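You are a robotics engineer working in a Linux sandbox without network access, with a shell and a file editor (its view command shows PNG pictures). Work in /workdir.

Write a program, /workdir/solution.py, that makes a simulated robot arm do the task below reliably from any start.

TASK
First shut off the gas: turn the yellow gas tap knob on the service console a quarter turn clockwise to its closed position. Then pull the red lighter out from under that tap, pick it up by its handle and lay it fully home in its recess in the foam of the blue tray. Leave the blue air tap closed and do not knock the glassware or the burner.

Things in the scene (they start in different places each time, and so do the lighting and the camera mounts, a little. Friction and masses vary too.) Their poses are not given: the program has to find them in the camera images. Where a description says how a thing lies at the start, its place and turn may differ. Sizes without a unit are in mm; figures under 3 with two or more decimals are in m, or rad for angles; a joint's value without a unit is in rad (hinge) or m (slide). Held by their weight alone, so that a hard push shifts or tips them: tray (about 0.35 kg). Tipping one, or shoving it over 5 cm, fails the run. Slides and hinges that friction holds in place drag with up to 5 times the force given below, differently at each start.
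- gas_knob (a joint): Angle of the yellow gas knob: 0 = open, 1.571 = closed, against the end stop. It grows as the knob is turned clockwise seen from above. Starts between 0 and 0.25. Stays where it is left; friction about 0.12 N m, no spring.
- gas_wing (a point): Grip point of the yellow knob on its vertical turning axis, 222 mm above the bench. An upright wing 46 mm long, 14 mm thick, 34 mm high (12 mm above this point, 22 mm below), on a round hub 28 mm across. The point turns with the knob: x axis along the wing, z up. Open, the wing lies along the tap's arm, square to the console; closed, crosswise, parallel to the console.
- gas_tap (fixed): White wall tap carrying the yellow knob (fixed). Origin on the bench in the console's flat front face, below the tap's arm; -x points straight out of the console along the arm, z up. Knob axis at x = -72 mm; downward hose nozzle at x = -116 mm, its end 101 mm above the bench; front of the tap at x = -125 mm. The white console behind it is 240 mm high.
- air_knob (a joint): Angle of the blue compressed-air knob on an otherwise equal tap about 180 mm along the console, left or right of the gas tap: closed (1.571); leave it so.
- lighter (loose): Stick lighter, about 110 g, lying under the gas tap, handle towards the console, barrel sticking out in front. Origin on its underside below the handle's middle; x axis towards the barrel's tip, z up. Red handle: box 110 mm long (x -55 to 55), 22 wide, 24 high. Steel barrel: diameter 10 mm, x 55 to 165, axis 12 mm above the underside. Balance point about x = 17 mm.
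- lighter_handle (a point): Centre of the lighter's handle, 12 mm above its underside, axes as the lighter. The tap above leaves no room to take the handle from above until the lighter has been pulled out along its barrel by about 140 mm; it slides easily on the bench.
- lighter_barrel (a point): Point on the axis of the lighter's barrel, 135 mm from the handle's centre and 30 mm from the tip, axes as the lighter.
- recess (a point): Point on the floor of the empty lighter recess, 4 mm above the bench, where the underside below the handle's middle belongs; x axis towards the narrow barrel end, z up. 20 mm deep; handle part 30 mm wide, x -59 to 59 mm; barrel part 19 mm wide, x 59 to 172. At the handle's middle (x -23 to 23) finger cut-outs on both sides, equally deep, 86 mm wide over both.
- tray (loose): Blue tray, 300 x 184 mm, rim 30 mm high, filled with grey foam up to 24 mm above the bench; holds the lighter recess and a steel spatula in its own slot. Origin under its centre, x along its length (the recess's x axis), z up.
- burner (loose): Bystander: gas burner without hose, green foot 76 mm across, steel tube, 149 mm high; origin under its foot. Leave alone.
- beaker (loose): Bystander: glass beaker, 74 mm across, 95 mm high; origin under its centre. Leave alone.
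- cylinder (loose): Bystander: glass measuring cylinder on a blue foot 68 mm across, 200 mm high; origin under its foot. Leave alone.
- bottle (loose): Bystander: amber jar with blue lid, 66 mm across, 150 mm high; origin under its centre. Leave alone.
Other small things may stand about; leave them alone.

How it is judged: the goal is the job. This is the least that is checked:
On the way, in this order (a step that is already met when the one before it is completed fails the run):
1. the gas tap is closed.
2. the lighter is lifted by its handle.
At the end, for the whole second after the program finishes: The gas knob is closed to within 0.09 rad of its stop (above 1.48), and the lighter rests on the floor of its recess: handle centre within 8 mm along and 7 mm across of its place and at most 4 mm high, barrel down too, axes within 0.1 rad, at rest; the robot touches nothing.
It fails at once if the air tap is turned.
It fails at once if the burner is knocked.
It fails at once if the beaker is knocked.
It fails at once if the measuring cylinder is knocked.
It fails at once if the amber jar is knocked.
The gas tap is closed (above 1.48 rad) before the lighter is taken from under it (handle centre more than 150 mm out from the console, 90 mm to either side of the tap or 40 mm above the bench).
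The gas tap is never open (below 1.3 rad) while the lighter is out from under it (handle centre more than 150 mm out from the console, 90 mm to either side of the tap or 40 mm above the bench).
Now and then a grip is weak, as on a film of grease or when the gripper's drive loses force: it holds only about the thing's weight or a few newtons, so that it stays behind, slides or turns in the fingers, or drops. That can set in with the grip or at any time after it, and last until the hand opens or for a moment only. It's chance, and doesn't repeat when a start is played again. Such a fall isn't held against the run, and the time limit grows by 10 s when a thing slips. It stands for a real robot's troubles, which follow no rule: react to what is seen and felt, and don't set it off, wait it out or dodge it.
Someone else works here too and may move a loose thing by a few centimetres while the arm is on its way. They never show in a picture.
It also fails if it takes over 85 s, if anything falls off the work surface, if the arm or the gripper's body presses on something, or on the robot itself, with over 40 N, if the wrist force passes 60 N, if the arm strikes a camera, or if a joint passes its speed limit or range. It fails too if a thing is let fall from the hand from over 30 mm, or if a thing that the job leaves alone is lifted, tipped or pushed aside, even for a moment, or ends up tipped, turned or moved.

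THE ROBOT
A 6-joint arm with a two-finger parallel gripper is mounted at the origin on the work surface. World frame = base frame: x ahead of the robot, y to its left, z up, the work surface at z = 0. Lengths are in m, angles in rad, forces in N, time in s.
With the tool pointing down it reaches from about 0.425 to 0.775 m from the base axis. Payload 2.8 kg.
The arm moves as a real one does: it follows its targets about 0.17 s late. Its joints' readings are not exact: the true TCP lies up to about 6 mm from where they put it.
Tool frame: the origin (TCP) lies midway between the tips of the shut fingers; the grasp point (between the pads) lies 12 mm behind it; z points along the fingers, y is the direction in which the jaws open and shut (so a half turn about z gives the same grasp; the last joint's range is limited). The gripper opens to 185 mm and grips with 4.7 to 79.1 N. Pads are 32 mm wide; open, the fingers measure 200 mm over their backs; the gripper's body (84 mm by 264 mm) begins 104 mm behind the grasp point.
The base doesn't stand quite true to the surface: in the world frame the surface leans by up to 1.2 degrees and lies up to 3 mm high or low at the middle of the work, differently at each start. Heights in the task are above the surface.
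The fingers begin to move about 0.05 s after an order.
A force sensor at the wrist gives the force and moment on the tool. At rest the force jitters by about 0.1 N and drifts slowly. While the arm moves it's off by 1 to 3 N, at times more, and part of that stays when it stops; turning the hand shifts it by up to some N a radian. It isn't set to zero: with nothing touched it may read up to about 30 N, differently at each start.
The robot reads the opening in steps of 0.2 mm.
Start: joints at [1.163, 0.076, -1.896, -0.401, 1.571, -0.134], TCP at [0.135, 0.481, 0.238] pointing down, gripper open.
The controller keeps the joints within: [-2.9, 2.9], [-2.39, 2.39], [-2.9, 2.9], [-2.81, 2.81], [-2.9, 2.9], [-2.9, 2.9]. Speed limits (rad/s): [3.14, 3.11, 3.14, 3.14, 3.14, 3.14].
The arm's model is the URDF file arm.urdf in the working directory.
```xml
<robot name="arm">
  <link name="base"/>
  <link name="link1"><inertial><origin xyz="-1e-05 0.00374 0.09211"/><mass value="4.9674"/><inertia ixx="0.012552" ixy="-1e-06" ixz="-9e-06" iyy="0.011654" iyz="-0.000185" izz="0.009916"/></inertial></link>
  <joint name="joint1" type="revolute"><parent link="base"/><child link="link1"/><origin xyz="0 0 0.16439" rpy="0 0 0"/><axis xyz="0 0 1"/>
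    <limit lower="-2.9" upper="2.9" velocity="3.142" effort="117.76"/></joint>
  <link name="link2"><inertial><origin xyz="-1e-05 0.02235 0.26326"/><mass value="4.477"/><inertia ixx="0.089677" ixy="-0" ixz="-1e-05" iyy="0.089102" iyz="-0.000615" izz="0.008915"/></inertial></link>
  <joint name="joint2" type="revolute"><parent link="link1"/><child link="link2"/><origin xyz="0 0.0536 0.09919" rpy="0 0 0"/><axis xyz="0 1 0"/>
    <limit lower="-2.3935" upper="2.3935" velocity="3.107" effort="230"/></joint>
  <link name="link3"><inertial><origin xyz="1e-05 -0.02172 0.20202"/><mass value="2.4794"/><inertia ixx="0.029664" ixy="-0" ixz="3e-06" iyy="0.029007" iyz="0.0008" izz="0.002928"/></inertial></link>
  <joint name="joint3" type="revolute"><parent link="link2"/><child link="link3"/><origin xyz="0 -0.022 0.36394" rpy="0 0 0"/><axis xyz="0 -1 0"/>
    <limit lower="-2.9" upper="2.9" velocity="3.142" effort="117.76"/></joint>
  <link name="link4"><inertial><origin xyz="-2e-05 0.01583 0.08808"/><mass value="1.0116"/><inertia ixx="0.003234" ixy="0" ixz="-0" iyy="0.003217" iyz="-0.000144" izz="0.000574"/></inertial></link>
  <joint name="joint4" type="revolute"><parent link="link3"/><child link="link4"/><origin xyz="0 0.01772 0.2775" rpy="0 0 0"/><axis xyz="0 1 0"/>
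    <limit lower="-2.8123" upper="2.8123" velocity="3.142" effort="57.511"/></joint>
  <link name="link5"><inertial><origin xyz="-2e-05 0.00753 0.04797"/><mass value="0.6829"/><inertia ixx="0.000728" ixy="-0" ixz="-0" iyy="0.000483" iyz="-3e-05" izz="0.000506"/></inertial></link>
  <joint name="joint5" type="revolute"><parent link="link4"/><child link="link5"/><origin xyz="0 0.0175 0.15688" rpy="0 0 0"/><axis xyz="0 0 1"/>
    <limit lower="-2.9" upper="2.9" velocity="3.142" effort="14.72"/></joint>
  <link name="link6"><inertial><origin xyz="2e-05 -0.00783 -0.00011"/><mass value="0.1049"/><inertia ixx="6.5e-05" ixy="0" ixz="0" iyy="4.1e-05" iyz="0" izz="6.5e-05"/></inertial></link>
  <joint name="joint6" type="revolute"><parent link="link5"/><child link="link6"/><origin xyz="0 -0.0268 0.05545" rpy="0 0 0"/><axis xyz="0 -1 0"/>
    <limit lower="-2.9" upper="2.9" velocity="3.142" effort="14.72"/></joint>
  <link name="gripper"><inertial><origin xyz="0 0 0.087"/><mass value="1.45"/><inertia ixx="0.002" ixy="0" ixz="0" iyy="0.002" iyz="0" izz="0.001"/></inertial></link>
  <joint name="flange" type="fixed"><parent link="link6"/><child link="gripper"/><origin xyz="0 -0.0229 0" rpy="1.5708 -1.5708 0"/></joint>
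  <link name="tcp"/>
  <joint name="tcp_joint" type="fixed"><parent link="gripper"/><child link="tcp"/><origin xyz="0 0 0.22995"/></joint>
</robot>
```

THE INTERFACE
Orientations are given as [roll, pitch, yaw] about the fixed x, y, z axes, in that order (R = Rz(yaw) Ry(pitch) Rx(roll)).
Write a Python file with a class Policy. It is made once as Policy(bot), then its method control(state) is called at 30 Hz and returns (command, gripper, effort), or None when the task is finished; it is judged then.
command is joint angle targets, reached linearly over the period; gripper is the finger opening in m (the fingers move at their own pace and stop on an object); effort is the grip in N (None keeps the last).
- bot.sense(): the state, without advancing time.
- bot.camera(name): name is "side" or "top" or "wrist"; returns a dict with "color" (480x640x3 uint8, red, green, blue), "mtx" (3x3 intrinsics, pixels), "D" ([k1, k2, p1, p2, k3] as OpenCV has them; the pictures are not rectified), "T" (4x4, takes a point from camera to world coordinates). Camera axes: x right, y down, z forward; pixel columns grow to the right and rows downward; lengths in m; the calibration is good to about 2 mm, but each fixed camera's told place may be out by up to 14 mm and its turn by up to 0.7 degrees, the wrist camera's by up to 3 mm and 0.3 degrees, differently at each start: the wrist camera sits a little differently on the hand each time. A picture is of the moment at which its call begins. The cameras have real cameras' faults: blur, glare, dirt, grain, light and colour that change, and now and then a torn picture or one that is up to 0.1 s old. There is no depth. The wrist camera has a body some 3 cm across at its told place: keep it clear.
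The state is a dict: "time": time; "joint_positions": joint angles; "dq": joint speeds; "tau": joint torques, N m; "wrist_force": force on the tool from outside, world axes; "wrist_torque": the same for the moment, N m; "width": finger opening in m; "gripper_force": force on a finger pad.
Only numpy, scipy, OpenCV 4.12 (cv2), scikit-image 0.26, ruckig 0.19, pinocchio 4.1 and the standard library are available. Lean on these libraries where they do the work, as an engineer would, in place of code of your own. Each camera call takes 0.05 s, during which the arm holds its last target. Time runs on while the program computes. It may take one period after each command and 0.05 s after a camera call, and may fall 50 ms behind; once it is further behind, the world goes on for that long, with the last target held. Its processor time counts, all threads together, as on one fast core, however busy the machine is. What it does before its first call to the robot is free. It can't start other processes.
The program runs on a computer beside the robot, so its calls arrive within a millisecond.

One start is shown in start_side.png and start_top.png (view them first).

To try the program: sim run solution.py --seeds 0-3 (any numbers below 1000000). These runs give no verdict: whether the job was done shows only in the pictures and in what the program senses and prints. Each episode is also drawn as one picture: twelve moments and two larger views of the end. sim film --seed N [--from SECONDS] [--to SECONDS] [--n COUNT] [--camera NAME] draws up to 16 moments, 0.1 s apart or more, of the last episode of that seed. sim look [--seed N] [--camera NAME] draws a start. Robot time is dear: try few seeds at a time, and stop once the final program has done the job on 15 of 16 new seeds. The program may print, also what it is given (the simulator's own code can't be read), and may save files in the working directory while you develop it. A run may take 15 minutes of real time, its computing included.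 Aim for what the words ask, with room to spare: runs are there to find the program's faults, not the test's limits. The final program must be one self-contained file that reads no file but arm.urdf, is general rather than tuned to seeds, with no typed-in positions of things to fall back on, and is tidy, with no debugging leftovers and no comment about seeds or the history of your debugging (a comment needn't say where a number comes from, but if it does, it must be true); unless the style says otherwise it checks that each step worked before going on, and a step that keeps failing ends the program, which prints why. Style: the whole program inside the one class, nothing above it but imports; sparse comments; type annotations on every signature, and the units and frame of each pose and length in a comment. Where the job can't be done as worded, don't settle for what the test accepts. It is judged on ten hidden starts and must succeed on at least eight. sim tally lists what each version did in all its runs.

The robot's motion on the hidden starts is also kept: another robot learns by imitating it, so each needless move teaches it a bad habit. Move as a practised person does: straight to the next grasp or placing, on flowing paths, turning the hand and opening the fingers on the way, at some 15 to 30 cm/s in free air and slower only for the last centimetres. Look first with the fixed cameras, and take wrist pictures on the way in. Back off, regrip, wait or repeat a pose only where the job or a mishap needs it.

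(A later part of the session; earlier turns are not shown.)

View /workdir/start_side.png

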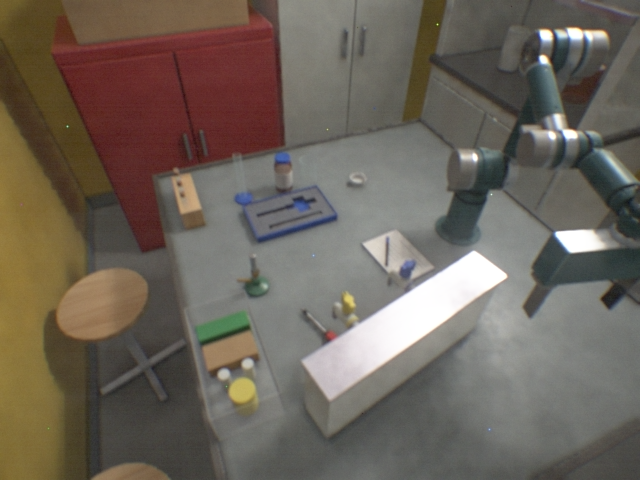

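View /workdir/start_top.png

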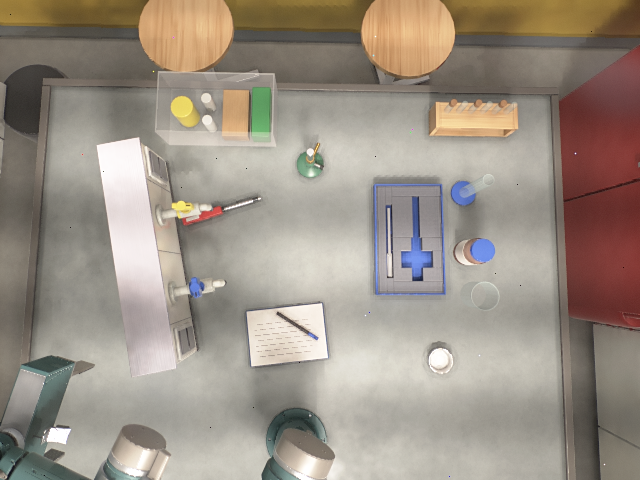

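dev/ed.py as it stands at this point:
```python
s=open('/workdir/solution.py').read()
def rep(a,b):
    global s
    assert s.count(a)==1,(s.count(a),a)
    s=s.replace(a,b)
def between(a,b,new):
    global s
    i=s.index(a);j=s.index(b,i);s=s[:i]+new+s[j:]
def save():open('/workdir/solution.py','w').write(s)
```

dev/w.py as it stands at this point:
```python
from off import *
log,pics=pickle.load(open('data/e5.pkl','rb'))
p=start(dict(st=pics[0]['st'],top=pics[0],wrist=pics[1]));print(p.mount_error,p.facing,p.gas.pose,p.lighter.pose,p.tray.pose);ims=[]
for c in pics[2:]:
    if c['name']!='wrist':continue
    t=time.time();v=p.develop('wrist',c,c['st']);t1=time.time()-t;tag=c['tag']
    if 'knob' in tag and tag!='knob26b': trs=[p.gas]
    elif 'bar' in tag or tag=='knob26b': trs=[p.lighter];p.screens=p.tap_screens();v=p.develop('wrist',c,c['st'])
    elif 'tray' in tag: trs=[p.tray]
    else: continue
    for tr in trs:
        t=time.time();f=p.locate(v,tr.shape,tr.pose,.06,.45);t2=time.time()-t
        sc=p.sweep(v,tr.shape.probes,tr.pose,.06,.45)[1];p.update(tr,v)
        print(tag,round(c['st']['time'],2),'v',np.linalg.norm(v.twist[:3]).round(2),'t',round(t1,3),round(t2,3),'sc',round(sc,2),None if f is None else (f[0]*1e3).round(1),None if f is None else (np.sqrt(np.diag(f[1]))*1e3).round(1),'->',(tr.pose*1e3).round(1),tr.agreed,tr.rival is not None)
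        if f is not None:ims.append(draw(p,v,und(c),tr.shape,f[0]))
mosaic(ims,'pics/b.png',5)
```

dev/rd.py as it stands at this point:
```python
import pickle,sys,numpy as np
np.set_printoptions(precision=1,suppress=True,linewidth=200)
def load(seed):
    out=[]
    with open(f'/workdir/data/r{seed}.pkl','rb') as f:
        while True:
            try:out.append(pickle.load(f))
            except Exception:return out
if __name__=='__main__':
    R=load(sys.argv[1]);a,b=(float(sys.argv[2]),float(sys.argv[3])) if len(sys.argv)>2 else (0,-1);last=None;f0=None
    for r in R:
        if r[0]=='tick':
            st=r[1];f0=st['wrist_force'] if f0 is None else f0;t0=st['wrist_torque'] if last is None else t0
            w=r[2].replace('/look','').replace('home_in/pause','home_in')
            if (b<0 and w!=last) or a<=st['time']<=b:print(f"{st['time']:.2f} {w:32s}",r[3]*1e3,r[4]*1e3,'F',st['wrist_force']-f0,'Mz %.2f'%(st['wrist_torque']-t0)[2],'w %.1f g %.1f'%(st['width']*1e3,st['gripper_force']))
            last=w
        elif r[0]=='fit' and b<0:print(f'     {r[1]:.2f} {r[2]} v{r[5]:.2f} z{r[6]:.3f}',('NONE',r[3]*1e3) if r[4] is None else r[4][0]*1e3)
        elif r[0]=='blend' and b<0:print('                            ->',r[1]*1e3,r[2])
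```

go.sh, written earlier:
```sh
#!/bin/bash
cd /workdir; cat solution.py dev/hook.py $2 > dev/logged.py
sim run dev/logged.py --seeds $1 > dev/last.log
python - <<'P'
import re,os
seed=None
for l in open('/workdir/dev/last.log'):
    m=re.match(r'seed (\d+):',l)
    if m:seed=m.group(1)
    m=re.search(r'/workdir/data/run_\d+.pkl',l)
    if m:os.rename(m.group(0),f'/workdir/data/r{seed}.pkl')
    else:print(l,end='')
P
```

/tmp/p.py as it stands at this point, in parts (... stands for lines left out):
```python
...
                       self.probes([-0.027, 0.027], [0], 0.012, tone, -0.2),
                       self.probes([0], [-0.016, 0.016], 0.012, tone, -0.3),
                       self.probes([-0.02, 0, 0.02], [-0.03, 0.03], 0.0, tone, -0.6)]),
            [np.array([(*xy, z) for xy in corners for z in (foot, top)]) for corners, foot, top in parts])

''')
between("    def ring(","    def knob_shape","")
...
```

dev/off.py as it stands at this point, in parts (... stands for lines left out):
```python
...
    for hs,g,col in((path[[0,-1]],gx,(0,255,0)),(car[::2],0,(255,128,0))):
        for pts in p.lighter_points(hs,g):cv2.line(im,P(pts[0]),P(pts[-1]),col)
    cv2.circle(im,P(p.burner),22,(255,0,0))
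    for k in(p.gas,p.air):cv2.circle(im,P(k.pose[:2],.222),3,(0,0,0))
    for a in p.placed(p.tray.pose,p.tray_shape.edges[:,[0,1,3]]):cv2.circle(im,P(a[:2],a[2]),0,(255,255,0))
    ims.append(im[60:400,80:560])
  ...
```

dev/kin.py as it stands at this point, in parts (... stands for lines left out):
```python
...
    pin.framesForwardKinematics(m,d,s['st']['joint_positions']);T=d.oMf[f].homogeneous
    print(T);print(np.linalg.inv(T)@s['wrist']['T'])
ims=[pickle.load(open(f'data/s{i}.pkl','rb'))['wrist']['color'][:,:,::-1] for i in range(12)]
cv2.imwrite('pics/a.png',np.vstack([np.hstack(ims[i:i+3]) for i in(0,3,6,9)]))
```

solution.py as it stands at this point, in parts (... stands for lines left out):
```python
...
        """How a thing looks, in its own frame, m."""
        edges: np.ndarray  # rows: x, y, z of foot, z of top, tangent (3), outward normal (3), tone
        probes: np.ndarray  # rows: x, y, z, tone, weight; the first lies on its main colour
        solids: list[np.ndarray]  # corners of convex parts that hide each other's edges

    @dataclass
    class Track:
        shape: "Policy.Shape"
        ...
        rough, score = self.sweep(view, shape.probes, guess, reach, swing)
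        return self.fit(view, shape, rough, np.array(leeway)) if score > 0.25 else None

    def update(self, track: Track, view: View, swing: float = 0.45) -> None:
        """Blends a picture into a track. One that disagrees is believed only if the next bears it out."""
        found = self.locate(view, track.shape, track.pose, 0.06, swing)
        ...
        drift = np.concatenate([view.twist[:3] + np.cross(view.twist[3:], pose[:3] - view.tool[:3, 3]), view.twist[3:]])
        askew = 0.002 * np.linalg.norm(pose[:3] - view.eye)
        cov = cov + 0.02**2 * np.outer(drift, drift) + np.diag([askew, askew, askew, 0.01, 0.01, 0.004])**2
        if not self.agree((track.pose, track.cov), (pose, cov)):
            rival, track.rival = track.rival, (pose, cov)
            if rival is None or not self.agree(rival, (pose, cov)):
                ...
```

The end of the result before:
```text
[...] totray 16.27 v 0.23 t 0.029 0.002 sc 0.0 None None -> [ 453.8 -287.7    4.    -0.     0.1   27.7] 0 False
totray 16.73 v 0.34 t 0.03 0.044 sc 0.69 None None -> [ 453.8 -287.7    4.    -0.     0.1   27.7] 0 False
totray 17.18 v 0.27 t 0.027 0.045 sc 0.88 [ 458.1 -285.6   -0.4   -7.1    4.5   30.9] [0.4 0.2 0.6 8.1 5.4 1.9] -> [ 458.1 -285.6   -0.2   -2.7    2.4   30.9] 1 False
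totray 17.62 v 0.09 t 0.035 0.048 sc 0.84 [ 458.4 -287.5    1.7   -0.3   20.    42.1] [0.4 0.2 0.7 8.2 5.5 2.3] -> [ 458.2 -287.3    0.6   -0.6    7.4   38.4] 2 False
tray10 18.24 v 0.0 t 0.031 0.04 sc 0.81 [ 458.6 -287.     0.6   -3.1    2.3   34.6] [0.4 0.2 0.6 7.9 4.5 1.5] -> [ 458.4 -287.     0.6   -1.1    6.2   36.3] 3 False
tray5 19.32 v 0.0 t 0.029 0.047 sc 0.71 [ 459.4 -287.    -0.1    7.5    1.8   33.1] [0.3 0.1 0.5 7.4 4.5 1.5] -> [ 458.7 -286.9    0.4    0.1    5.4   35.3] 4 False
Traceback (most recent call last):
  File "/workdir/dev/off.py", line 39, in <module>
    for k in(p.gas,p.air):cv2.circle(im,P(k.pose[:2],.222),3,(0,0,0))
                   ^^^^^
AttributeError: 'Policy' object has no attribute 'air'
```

```bash
cd /workdir; cat > /tmp/p.py <<'E'
import sys;sys.path.insert(0,'dev')
from ed import *
rep("hide each other's edges\n","hide each other's edges\n        sized: bool = True  # whether its size in the picture tells its distance\n")
rep("for corners, foot, top in parts])\n","for corners, foot, top in parts], False)\n")
between("    def update(","        if not self.agree((track.pose",'''    def update(self, track: Track, view: View) -> None:
        """Blends a picture into a track. One that disagrees is believed only if the next bears it out."""
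        leeway = (0.02, 0.02, 0.012 if track.shape.sized else 0.0005, 0.015, 0.015, 0.3)
        found = self.locate(view, track.shape, track.pose, 0.06, 0.45, leeway)
        if found is None:
            return
        pose, cov = found
        # The picture may be a little old, and the camera a little askew.
        drift = np.append(view.twist[:3] + np.cross(view.twist[3:], pose[:3] - view.tool[:3, 3]), view.twist[3:])
        ray = np.append(pose[:3] - view.eye, np.zeros(3))
        askew = 0.002 * np.linalg.norm(ray)
        cov = (cov + 0.02**2 * np.outer(drift, drift) + np.diag([askew, askew, askew, 0.01, 0.01, 0.006])**2
               + (0.006 if track.shape.sized else 0.2)**2 * np.outer(ray, ray))
''')
save()
E
python /tmp/p.py; sed -i 's/for k in(p.gas,p.air)/for k in(p.gas,)/' dev/off.py; python dev/off.py | tail -1;python dev/w.py | grep knob; dev/go.sh 5; python dev/rd.py 5
```

```text
[-0.0001 -0.0001 -0.    ] [0.0012 0.0011 0.0011]
toknob 1.21 v 0.09 t 0.038 0.002 sc 0.0 None None -> [ 567.6  262.4  222.     0.     0.  1657.6] 0 False
toknob 1.66 v 0.36 t 0.033 0.009 sc 0.68 None None -> [ 567.6  262.4  222.     0.     0.  1657.6] 0 False
toknob 2.11 v 0.44 t 0.037 0.011 sc 0.8 None None -> [ 567.6  262.4  222.     0.     0.  1657.6] 0 False
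toknob 2.56 v 0.2 t 0.037 0.03 sc 0.76 [ 562.8  272.   202.1    5.7    0.6 1680.3] [ 0.4  1.7  6.5 13.7 14.5 17.8] -> [ 567.6  262.4  222.     0.     0.  1657.6] 0 False
knob30 3.31 v 0.0 t 0.054 0.039 sc 0.84 [ 565.5  257.9  195.6    8.2   -0.4 1746.6] [ 0.2  1.4  4.8 12.8 14.7 10.2] -> [ 566.2  264.3  222.     3.5    2.7 1750. ] 1 False
knob26 4.53 v 0.0 t 0.04 0.029 sc 0.89 [ 565.8  259.3  202.3   13.8   -0.4 1775.8] [ 0.2  1.3  3.6 12.5 14.1 10.4] -> [ 566.   264.7  219.8    5.4    2.4 1762.3] 2 False
knob26b 6.31 v 0.0 t 0.049 0.025 sc 0.89 [  556.1   267.1     0.3    -3.4     8.5 -1329.9] [ 0.7  0.5  2.6 14.9 14.2  5.2] -> [  556.    267.1    -0.1    -0.8     2.2 -1328.8] 1 False
seed 5: ran (19.37 s, 0.06 s of it while the program computed)
  peaks (forces smoothed over 0.04 s; joint_speed as a share of its limit): {'wrist_N': 6.61, 'joint_speed': 0.5}
  printed:
    Done: the gas is off and the lighter is home.
seed 5 drawn, picture: /workdir/pics/film_16_5.png
1 run
     0.00 tray v0.00 z0.238 [ 453.8 -287.7    4.    -0.     0.1   27.7]
     0.00 other v0.00 z0.238 [  136.4   483.3   236.1 -3141.3     1.9  1297. ]
0.00 shut_gas/until                   [ 135.   480.9  237.7 1297. ] [ 135.   480.9  237.7 1297. ] F [0. 0. 0.] Mz 0.00 w 184.6 g 0.0
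1.82 shut_gas/home_in                 [ 419.1  337.4  283.7 1533.8] [ 364.1  365.4  285.5 1490.2] F [ 0.7 -0.8 -0.2] Mz -0.03 w 55.0 g 0.0
     1.86 other v0.27 z0.285 ('NONE', array([ 558.6,  274.4,  222. ,    0. ,   -0. , 2057.6]))
     2.04 other v0.26 z0.285 ('NONE', array([ 555.6,  286.4,  222. ,    0. ,   -0. , 1957.6]))
     2.23 other v0.27 z0.285 [ 564.8  266.9  222.   -11.    -3.7 1754.6]
                            -> [ 564.7  266.9  221.9   -3.    -0.8 1753.3] 1
     2.41 other v0.26 z0.285 [ 565.8  266.4  221.9    0.5  -10.4 1770.1]
                            -> [ 565.2  266.7  222.    -1.8   -3.  1758.1] 2
     2.59 other v0.18 z0.285 ('NONE', array([ 565.2,  266.7,  222. ,   -1.8,   -3. , 1758.1]))
     2.77 other v0.06 z0.281 [ 565.5  267.2  222.     9.7   -6.3 1760. ]
                            -> [ 565.5  266.9  222.3    0.5   -3.5 1758.9] 3
     2.96 other v0.09 z0.273 ('NONE', array([ 565.5,  266.9,  222.3,    0.5,   -3.5, 1758.9]))
     3.14 other v0.09 z0.254 [ 565.5  267.5  222.2    5.5   -8.1 1772. ]
                            -> [ 565.5  267.   222.3    1.4   -4.6 1763.1] 4
3.29 shut_gas/until                   [ 565.5  267.   222.8 1761.3] [ 565.2  267.2  240.  1759.2] F [-0.7 -0.3  1.9] Mz -0.09 w 55.0 g 0.0
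3.76 shut_gas/turn_knob               [ 565.5  267.   213.3 1763.1] [ 565.4  267.   213.9 1763. ] F [-0.2 -0.4 -0.1] Mz -0.10 w 55.0 g 0.0
6.19 shut_gas/pause                   [565.7 267.3 213.4 156.8] [566.  267.  213.7 165.7] F [ 3.8 -1.9  4.6] Mz 1.01 w 14.8 g 31.3
6.33 shut_gas/until                   [565.7 267.3 213.4 156.8] [565.8 267.  213.2 156.5] F [ 0.4 -0.5 -0.1] Mz -0.27 w 23.8 g 0.0
6.69 pull_out/travel                  [565.7 267.3 251.6 156.6] [563.4 266.2 218.4 156.1] F [ 0.4  0.9 -0.5] Mz -0.25 w 49.9 g 0.0
7.62 pull_out/home_in                 [ 581.2  182.5  262.1 -894.6] [ 576.8  207.5  261.7 -593.9] F [ 0.9 -1.9 -0.8] Mz -0.69 w 49.9 g 0.0
     7.66 lighter v0.11 z0.262 [  558.2   268.4    -1.6    -1.4     0.4 -1337.9]
                            -> [  558.3   268.2    -0.7    -0.4     0.3 -1338.4] 1
     7.84 lighter v0.11 z0.261 [  559.2   268.9    -0.2    -0.8     0.2 -1340.2]
                            -> [  558.5   268.7    -0.3    -0.5     0.3 -1336. ] 2
     8.03 lighter v0.15 z0.249 [  560.3   269.1     3.7    -0.3    -0.  -1343.7]
                            -> [  559.2   268.8     1.4    -1.4     0.4 -1340. ] 3
     8.21 lighter v0.25 z0.210 [  563.3   269.6     2.1    -1.1     0.1 -1364.7]
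                            -> [  561.9   268.1     1.9    -1.6     0.2 -1359.9] 4
     8.39 lighter v0.25 z0.161 [  561.    268.7     3.1    -2.      0.9 -1347. ]
                            -> [  561.2   268.5     2.3    -1.8     0.2 -1352.8] 5
     8.57 lighter v0.25 z0.112 [  561.5   272.9   -16.     -1.3    -0.  -1347.7]
                            -> [  561.1   269.2     0.9    -1.3    -0.4 -1350.4] 6
     8.76 lighter v0.15 z0.072 [  560.8   268.4     5.1    -0.2     0.3 -1345.9]
                            -> [  560.9   269.1     1.7    -1.4    -0.2 -1348.9] 7
8.91 pull_out/land                    [  588.4   147.2    32.8 -1349.5] [  589.6   147.     53.7 -1353.6] F [ 1.  -0.9 -0.2] Mz -1.06 w 49.9 g 0.0
9.57 pull_out                         [  588.4   147.2     7.7 -1348.9] [  588.6   146.9     8.3 -1349.7] F [ 0.7 -1.2 -0. ] Mz -1.07 w 49.9 g 0.0
     9.61 tray v0.00 z0.008 [ 451.8 -283.3    4.    -0.     0.1   29.4]
9.61 pull_out/await_grip              [  588.4   147.2     7.7 -1348.9] [  588.7   146.9     8.3 -1349.7] F [ 0.8 -1.2  0.4] Mz -1.05 w 49.9 g 0.0
9.93 pull_out                         [  588.4   147.2     7.7 -1348.9] [  588.7   146.9     8.  -1349.5] F [ 0.8 -1.1  0.7] Mz -1.07 w 9.6 g 15.0
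11.09 pull_out/pause                   [  613.3    28.8     8.7 -1348.9] [  612.7    29.7     8.5 -1349.8] F [ 1.1 -1.3 -1. ] Mz -1.08 w 9.6 g 15.0
11.19 take_handle/travel/until         [  613.3    28.8     8.7 -1348.9] [  613.     29.4     8.6 -1348.6] F [ 0.9 -1.1  0. ] Mz -1.06 w 13.7 g 0.0
11.49 take_handle/home_in              [  613.2    29.     37.8 -1348.9] [  610.9    29.4     9.7 -1348.1] F [ 0.4 -0.5 -1.5] Mz -1.06 w 54.1 g 0.0
     11.71 lighter v0.12 z0.036 ('NONE', array([  588.8,   135.7,     1.7,    -1.4,    -0.2, -1348.9]))
     11.89 lighter v0.16 z0.049 [  585.4   150.7     4.6     0.5     1.5 -1353. ]
                            -> [  585.4   150.7     3.2    -1.3     0.  -1353.1] 1
     12.07 lighter v0.26 z0.048 [  584.9   152.3    -0.8    -1.2     0.5 -1351.8]
                            -> [  585.2   150.4     1.7    -1.2     0.4 -1352.3] 2
     12.26 lighter v0.19 z0.049 [  584.8   152.1    -2.7     0.6     4.3 -1350.7]
                            -> [  585.    151.      0.6    -1.      1.5 -1351.6] 3
     12.44 lighter v0.05 z0.049 [  584.2   152.2     0.1     4.2    15.1 -1350.6]
                            -> [  584.7   152.      0.5    -0.4     3.4 -1351.3] 4
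     12.62 lighter v0.10 z0.035 [  584.4   151.9     0.7     9.2    30.3 -1355. ]
                            -> [  584.6   152.      0.6     0.8     6.8 -1352. ] 5
12.78 take_handle/land                 [  584.8   151.      8.2 -1351.7] [  584.9   149.7    19.6 -1352.5] F [ 0.9 -1.6  0.5] Mz -1.05 w 55.0 g 0.0
13.11 take_handle                      [  584.8   151.      6.6 -1352. ] [  584.8   150.9     7.  -1352.2] F [ 0.7 -1.1 -0.3] Mz -1.08 w 55.0 g 0.0
     13.14 tray v0.00 z0.007 [ 451.7 -283.3    4.    -0.     0.2   29. ]
13.14 take_handle/await_grip           [  584.8   151.      6.6 -1352. ] [  584.9   150.9     7.1 -1352.1] F [ 0.8 -1.2 -0.1] Mz -1.07 w 55.0 g 0.0
13.43 stow/until                       [  584.8   151.      6.7 -1352. ] [  585.   151.     7. -1352.] F [ 0.3 -1.5  1.4] Mz -1.08 w 21.9 g 15.0
13.79 stow/pause                       [  584.8   151.     46.9 -1351.9] [  581.7   150.6    13.5 -1352. ] F [ 0.5 -1.6 -2.4] Mz -1.06 w 21.9 g 15.0
13.99 stow                             [  579.7   134.2    61.  -1298.7] [  581.6   150.6    42.6 -1351.4] F [ 1.3 -1.6 -0.1] Mz -1.07 w 21.9 g 15.0
     14.03 load v0.12 z0.047 ('NONE', array([ 1.,  0., -6.,  0., -0.,  0.]))
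14.03 stow/pause                       [  576.2   122.8    61.  -1262.3] [  581.6   150.5    47.  -1346.7] F [ 1.2 -0.  -0.7] Mz -1.06 w 21.9 g 15.0
14.28 stow                             [  559.     66.1    61.  -1081.9] [  575.1   123.2    59.9 -1243.8] F [ 2.2  0.3 -2. ] Mz -1.03 w 21.9 g 15.0
     14.31 load v0.24 z0.060 [-0.7 -0.  -6.2  0.8 57.8  0.8]
14.31 stow/pause                       [  554.4    51.     61.  -1034. ] [  572.6   115.9    59.8 -1221. ] F [ 1.8  0.8 -1.2] Mz -1.01 w 21.9 g 15.0
14.56 stow                             [ 536.7   -7.1   61.  -849.2] [  554.1    53.5    59.9 -1027.8] F [ 1.7 -2.   0.9] Mz -0.92 w 21.9 g 15.0
     14.59 load v0.27 z0.060 [-0.6  0.1 -6.2  0.9 57.8 -1.1]
14.59 stow/pause                       [ 532.1  -22.2   61.  -801.2] [  551.5    44.8    59.9 -1000.6] F [ 2.  -1.7 -1.1] Mz -0.92 w 21.9 g 15.0
14.84 stow                             [ 514.5  -80.3   61.  -616.4] [ 532.2  -19.7   59.9 -796.1] F [ 1.3 -1.9 -1.1] Mz -0.80 w 21.9 g 15.0
     14.88 load v0.27 z0.060 [-0.9  0.1 -6.3  0.8 56.2 -0. ]
14.88 stow/pause                       [ 509.9  -95.4   61.  -568.5] [ 529.6  -28.4   59.9 -768.6] F [ 1.1 -1.4 -1.7] Mz -0.79 w 21.9 g 15.0
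15.12 stow                             [ 492.2 -153.5   61.  -383.6] [ 510.3  -92.8   59.9 -563.4] F [ 0.8 -0.  -1.4] Mz -0.67 w 21.9 g 15.0
     15.16 load v0.27 z0.060 [-1.3 -0.4 -6.1  0.4 38.7  1.8]
15.16 stow/home_in                     [ 487.6 -168.6   61.  -335.7] [ 507.7 -101.5   59.9 -535.9] F [ 0.6 -0.5 -0.6] Mz -0.66 w 21.9 g 15.0
     15.24 load v0.27 z0.060 [-0.8  0.3 -6.2  0.9 52.4 -1.6]
     15.24 tray v0.27 z0.060 ('NONE', array([ 457.7, -283.3,    4. ,   -0. ,    0.2,   29. ]))
     15.43 load v0.27 z0.060 [-1.   0.2 -6.2  0.7 49.7 -0.9]
     15.43 tray v0.27 z0.060 ('NONE', array([ 460.7, -283.3,    4. ,   -0. ,    0.2,   29. ]))
     15.61 load v0.27 z0.062 [-0.8  0.4 -6.2  0.7 53.7 -1.7]
     15.61 tray v0.27 z0.062 [ 458.3 -286.3   -1.1   -8.9    0.1   33.6]
                            -> [ 458.6 -286.3   -0.2   -3.6    0.4   33.9] 1
     15.79 load v0.18 z0.062 [-1.1  0.  -6.3  0.8 47.7  0.6]
     15.79 tray v0.18 z0.062 [ 459.7 -286.8   -0.5    3.9    1.9   32.7]
                            -> [ 459.  -287.9   -0.3   -1.5    1.1   37.4] 2
     15.97 load v0.06 z0.060 [-1.1 -0.  -6.3  0.8 44.6 -0.5]
     15.97 tray v0.06 z0.060 [ 460.3 -287.     0.5   -6.6    1.7   33.9]
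                            -> [ 459.5 -286.7   -0.    -2.1    1.4   33.6] 3
     16.16 load v0.05 z0.054 [-1.   0.1 -6.2  0.8 47.8 -0.4]
     16.16 tray v0.05 z0.054 [ 460.6 -287.1    0.2    0.4    0.5   33.5]
                            -> [ 459.8 -286.9    0.1   -1.5    1.3   33.9] 4
     16.34 load v0.07 z0.044 [-1.2 -0.1 -6.2  0.7 34.6  1.1]
     16.34 tray v0.07 z0.044 ('NONE', array([ 435.8, -313.9,    0.1,   -1.5,    1.3,  183.9]))
16.49 stow/land                        [ 460.9 -286.9   14.2   33.9] [ 462.5 -287.6   31.    36.2] F [ 1.   0.2 -0.6] Mz -0.32 w 21.9 g 15.0
16.93 stow/pause                       [ 460.9 -286.8    8.1   33.9] [ 461.  -287.     8.6   34.3] F [ 0.9 -0.4 -0.9] Mz -0.32 w 21.9 g 15.0
17.12 stow/until                       [ 460.9 -286.8    8.1   33.9] [ 461.4 -287.3    8.9   34. ] F [ 0.9 -0.6  0.3] Mz -0.31 w 40.7 g 0.0
17.89 stow/is_home                     [ 460.9 -286.8   88.1   33.9] [ 459.7 -285.9   80.4   33.8] F [ 1.2 -1.4  0. ] Mz -0.34 w 45.1 g 0.0
     17.93 tray v0.05 z0.082 ('NONE', array([ 453.8, -268.9,    0.1,   -1.5,    1.3,  -66.1]))
     17.93 lighter v0.05 z0.082 [ 459.2 -288.1   -3.    -5.8   -2.5   21.7]
17.93 stow/until                       [ 460.9 -286.8   88.1   33.9] [ 459.6 -285.9   82.3   33.8] F [ 1.3 -1.   0.5] Mz -0.34 w 45.1 g 0.0
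```

View /workdir/pics/film_16_5.png

```bash
cd /workdir; python dev/rd.py 5 3.7 6.4 | cut -c1-6,40- | awk 'NR%2==0'
cat > dev/vis.py <<'E'
from off import *
from rd import load
import pinocchio as pin
def replay(seed):
    R=load(seed);pics=[r for r in R if r[0]=='pic']
    p=start(dict(st=pics[0][3],top=pics[0][2],wrist=[r for r in pics if r[1]=='wrist'][0][2]));out=[]
    for i,r in enumerate(R):
        if r[0]=='pic':
            fits=[]
            for q in R[i+1:]:
                if q[0]=='pic':break
                if q[0]=='fit':fits.append(q)
            out.append((r,fits))
    return p,out
def view(p,r):
    p.mount_error,p.top_error,p.screens=r[7],r[8],r[9];p.load=r[6].copy()
    for k,v in r[5].items():getattr(p,k).pose=v.copy()
    return p.develop(r[1],r[2],r[3])
if __name__=='__main__':
    p,out=replay(sys.argv[1]);a,b=float(sys.argv[2]),float(sys.argv[3]);ims=[]
    for r,fits in out:
        if not a<=r[3]['time']<=b:continue
        v=view(p,r);im=und(r[2]);im=(im*min(2.5,230/np.percentile(im,99))).clip(0,255).astype(np.uint8);im[v.clear==0]//=2
        for f in fits:
            sh={'tray':p.tray_shape,'other':p.gas.shape}.get(f[2],p.lighter_shape);vv=p.from_hand(v) if f[2]=='load' else v
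            pose=f[3] if f[4] is None else f[4][0]
            for a_ in p.project(vv,p.placed(pose,sh.edges[:,[0,1,3]])):cv2.circle(im,tuple(a_.round().astype(int)),0,(255,0,255) if f[4] is None else (0,255,0),-1)
        cv2.putText(im,'%.2f %s'%(r[3]['time'],r[4]),(5,20),0,.6,(255,255,0),1);ims.append(im[:380,80:560] if len(sys.argv)<5 else im)
    mosaic(ims[:20],'pics/a.png')
E
python dev/vis.py 5 13.9 19
```

View /workdir/pics/a.png

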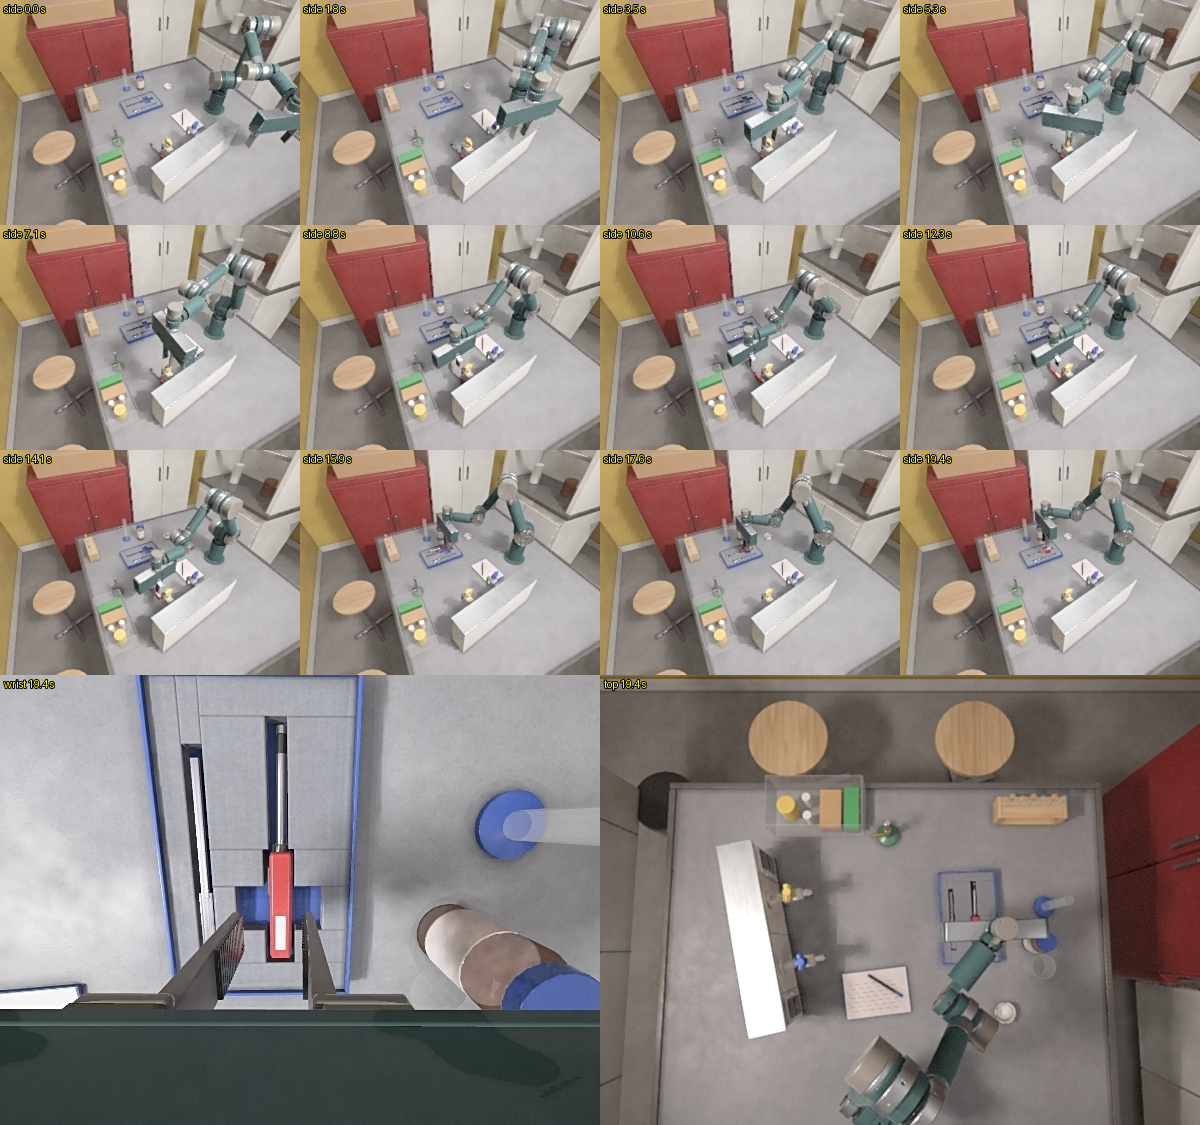

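```text
3.76 s 565.5  267.   213.3 1763.1] [ 565.4  267.   213.9 1763. ] F [-0.2 -0.4 -0.1] Mz -0.10 w 55.0 g 0.0
3.83 s 565.5  267.   213.3 1763.1] [ 565.6  267.1  213.8 1763. ] F [-0.3 -0.4 -0.2] Mz -0.11 w 54.3 g 0.0
3.89 s 565.5  267.   213.3 1763.1] [ 565.7  267.1  213.8 1763.1] F [-0.3 -0.3 -0.1] Mz -0.07 w 46.1 g 0.0
3.96 s 565.5  267.   213.3 1763.1] [ 565.7  267.1  213.8 1763.1] F [-0.4 -0.4  0.2] Mz -0.10 w 34.6 g 0.0
4.03 s 565.5  267.   213.3 1763.1] [ 565.6  267.1  213.7 1763.1] F [-0.2 -0.5  0.2] Mz -0.10 w 22.3 g 0.0
4.09 s 565.5  267.   213.3 1763.1] [ 565.9  267.1  213.8 1762.9] F [ 5.   1.4 -3.2] Mz -0.36 w 14.6 g 11.9
4.16 s 565.5  267.   213.3 1763.1] [ 565.9  267.1  213.7 1762.8] F [2.3 1.1 1.7] Mz -0.36 w 14.6 g 11.9
4.22 s 565.5  267.   213.3 1762.9] [ 565.9  267.1  213.7 1762.8] F [2.3 1.1 1.8] Mz -0.36 w 14.6 g 11.9
4.29 s 565.5  267.   213.3 1758.1] [ 565.9  267.2  213.7 1762.9] F [2.9 3.2 0.9] Mz -0.30 w 13.9 g 29.8
4.36 s 565.5  267.   213.3 1740. ] [ 565.9  267.1  213.7 1762.9] F [2.8 3.2 1.2] Mz -0.30 w 13.9 g 29.8
4.42 s 565.5  267.   213.3 1703.6] [ 565.9  267.1  213.7 1761.8] F [3.5 2.9 1.2] Mz -0.23 w 13.9 g 29.8
4.49 s 565.5  267.1  213.3 1648.6] [ 565.9  267.2  213.7 1750.7] F [2.8 4.8 0.9] Mz 0.24 w 13.9 g 30.0
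4.56 s 565.5  267.1  213.3 1577.5] [ 565.9  267.2  213.7 1726.2] F [3.  4.7 0.6] Mz 0.26 w 13.9 g 30.0
4.62 s 565.5  267.1  213.3 1498.5] [ 565.9  267.2  213.7 1686.3] F [4.1 5.  0.6] Mz 0.29 w 13.9 g 30.0
4.69 s 565.5  267.1  213.3 1418.5] [ 565.9  267.2  213.7 1631.4] F [3.1 5.1 0.6] Mz 0.32 w 13.9 g 30.0
4.76 s 565.5  267.1  213.3 1338.5] [ 565.9  267.2  213.7 1565.1] F [2.6 5.4 1.2] Mz 0.31 w 13.9 g 30.0
4.83 s 565.5  267.2  213.3 1258.5] [ 565.9  267.2  213.7 1492.1] F [ 1.9  4.7 -0.2] Mz 0.33 w 13.9 g 30.0
4.89 s 565.5  267.2  213.3 1178.5] [ 565.9  267.2  213.7 1415.5] F [1.7 5.4 0.4] Mz 0.35 w 13.9 g 30.0
4.96 s 565.5  267.2  213.3 1098.5] [ 565.9  267.2  213.7 1337.2] F [1.5 4.8 1.3] Mz 0.36 w 13.9 g 30.0
5.03 s 565.5  267.2  213.3 1018.5] [ 565.9  267.2  213.7 1258. ] F [1.9 4.8 1.6] Mz 0.36 w 13.9 g 30.0
5.09 s565.5 267.2 213.3 938.5] [ 565.9  267.2  213.7 1178.3] F [2.1 4.9 2. ] Mz 0.37 w 13.9 g 30.0
5.16 s565.5 267.3 213.3 858.5] [ 565.9  267.2  213.7 1098.5] F [4.  3.5 3.2] Mz 0.36 w 13.9 g 30.1
5.22 s565.5 267.3 213.3 778.5] [ 565.9  267.2  213.7 1018.5] F [2.1 2.9 2.7] Mz 0.38 w 13.9 g 30.1
5.29 s565.5 267.3 213.3 698.5] [565.9 267.2 213.7 938.5] F [1.8 3.2 2.1] Mz 0.36 w 13.9 g 30.1
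5.36 s565.5 267.3 213.3 618.5] [565.9 267.2 213.7 858.5] F [2.2 4.1 2. ] Mz 0.34 w 13.9 g 30.1
5.42 s565.5 267.3 213.3 538.5] [565.9 267.2 213.7 778.5] F [1.7 2.9 2.1] Mz 0.34 w 13.9 g 30.1
5.49 s565.5 267.3 213.3 458.5] [565.9 267.2 213.7 698.5] F [1.9 2.8 2.6] Mz 0.31 w 13.9 g 30.1
5.56 s565.5 267.3 213.3 378.6] [565.9 267.2 213.7 618.5] F [3.4 2.4 2. ] Mz 0.28 w 13.9 g 30.1
5.62 s565.5 267.3 213.3 302.8] [565.9 267.2 213.7 538.5] F [3.3 2.8 1.5] Mz 0.27 w 13.9 g 30.1
5.69 s565.6 267.3 213.3 239.5] [565.9 267.2 213.7 458.9] F [4.2 2.3 1.6] Mz 0.21 w 13.9 g 30.1
5.76 s565.6 267.3 213.3 194.4] [565.9 267.2 213.7 382.1] F [3.9 3.  1.9] Mz 0.20 w 13.9 g 30.1
5.83 s565.6 267.3 213.3 168. ] [565.9 267.1 213.7 313. ] F [5.3 1.7 3. ] Mz 0.15 w 13.9 g 30.1
5.89 s565.6 267.3 213.3 158.1] [565.9 267.2 213.7 256.4] F [4.9 2.2 1.8] Mz 0.12 w 13.9 g 30.1
5.96 s565.6 267.3 213.3 156.8] [565.9 267.1 213.7 215. ] F [4.8 2.1 2.1] Mz 0.10 w 13.9 g 30.1
6.03 s565.7 267.3 213.3 156.8] [566.  267.1 213.7 191. ] F [6.8 0.1 2.9] Mz 0.85 w 14.3 g 30.5
6.09 s565.7 267.3 213.3 156.8] [566.  267.1 213.7 176.9] F [ 5.5 -0.7  4. ] Mz 0.98 w 14.4 g 31.0
6.16 s565.7 267.3 213.4 156.8] [566.  267.  213.7 168.6] F [ 3.9 -1.4  4.8] Mz 0.96 w 14.8 g 31.1
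6.22 s565.7 267.3 213.4 156.8] [566.  267.  213.7 163.8] F [ 3.7 -1.6  4.6] Mz 1.06 w 14.8 g 31.5
6.29 s565.7 267.3 213.4 156.8] [565.8 267.1 213.4 156.9] F [ 0.1  0.3 -0.7] Mz -0.28 w 19.0 g 0.0
6.36 s565.7 267.3 213.7 156.8] [565.8 267.  213.  156.5] F [ 0.9 -0.2  0.2] Mz -0.25 w 29.2 g 0.0
```

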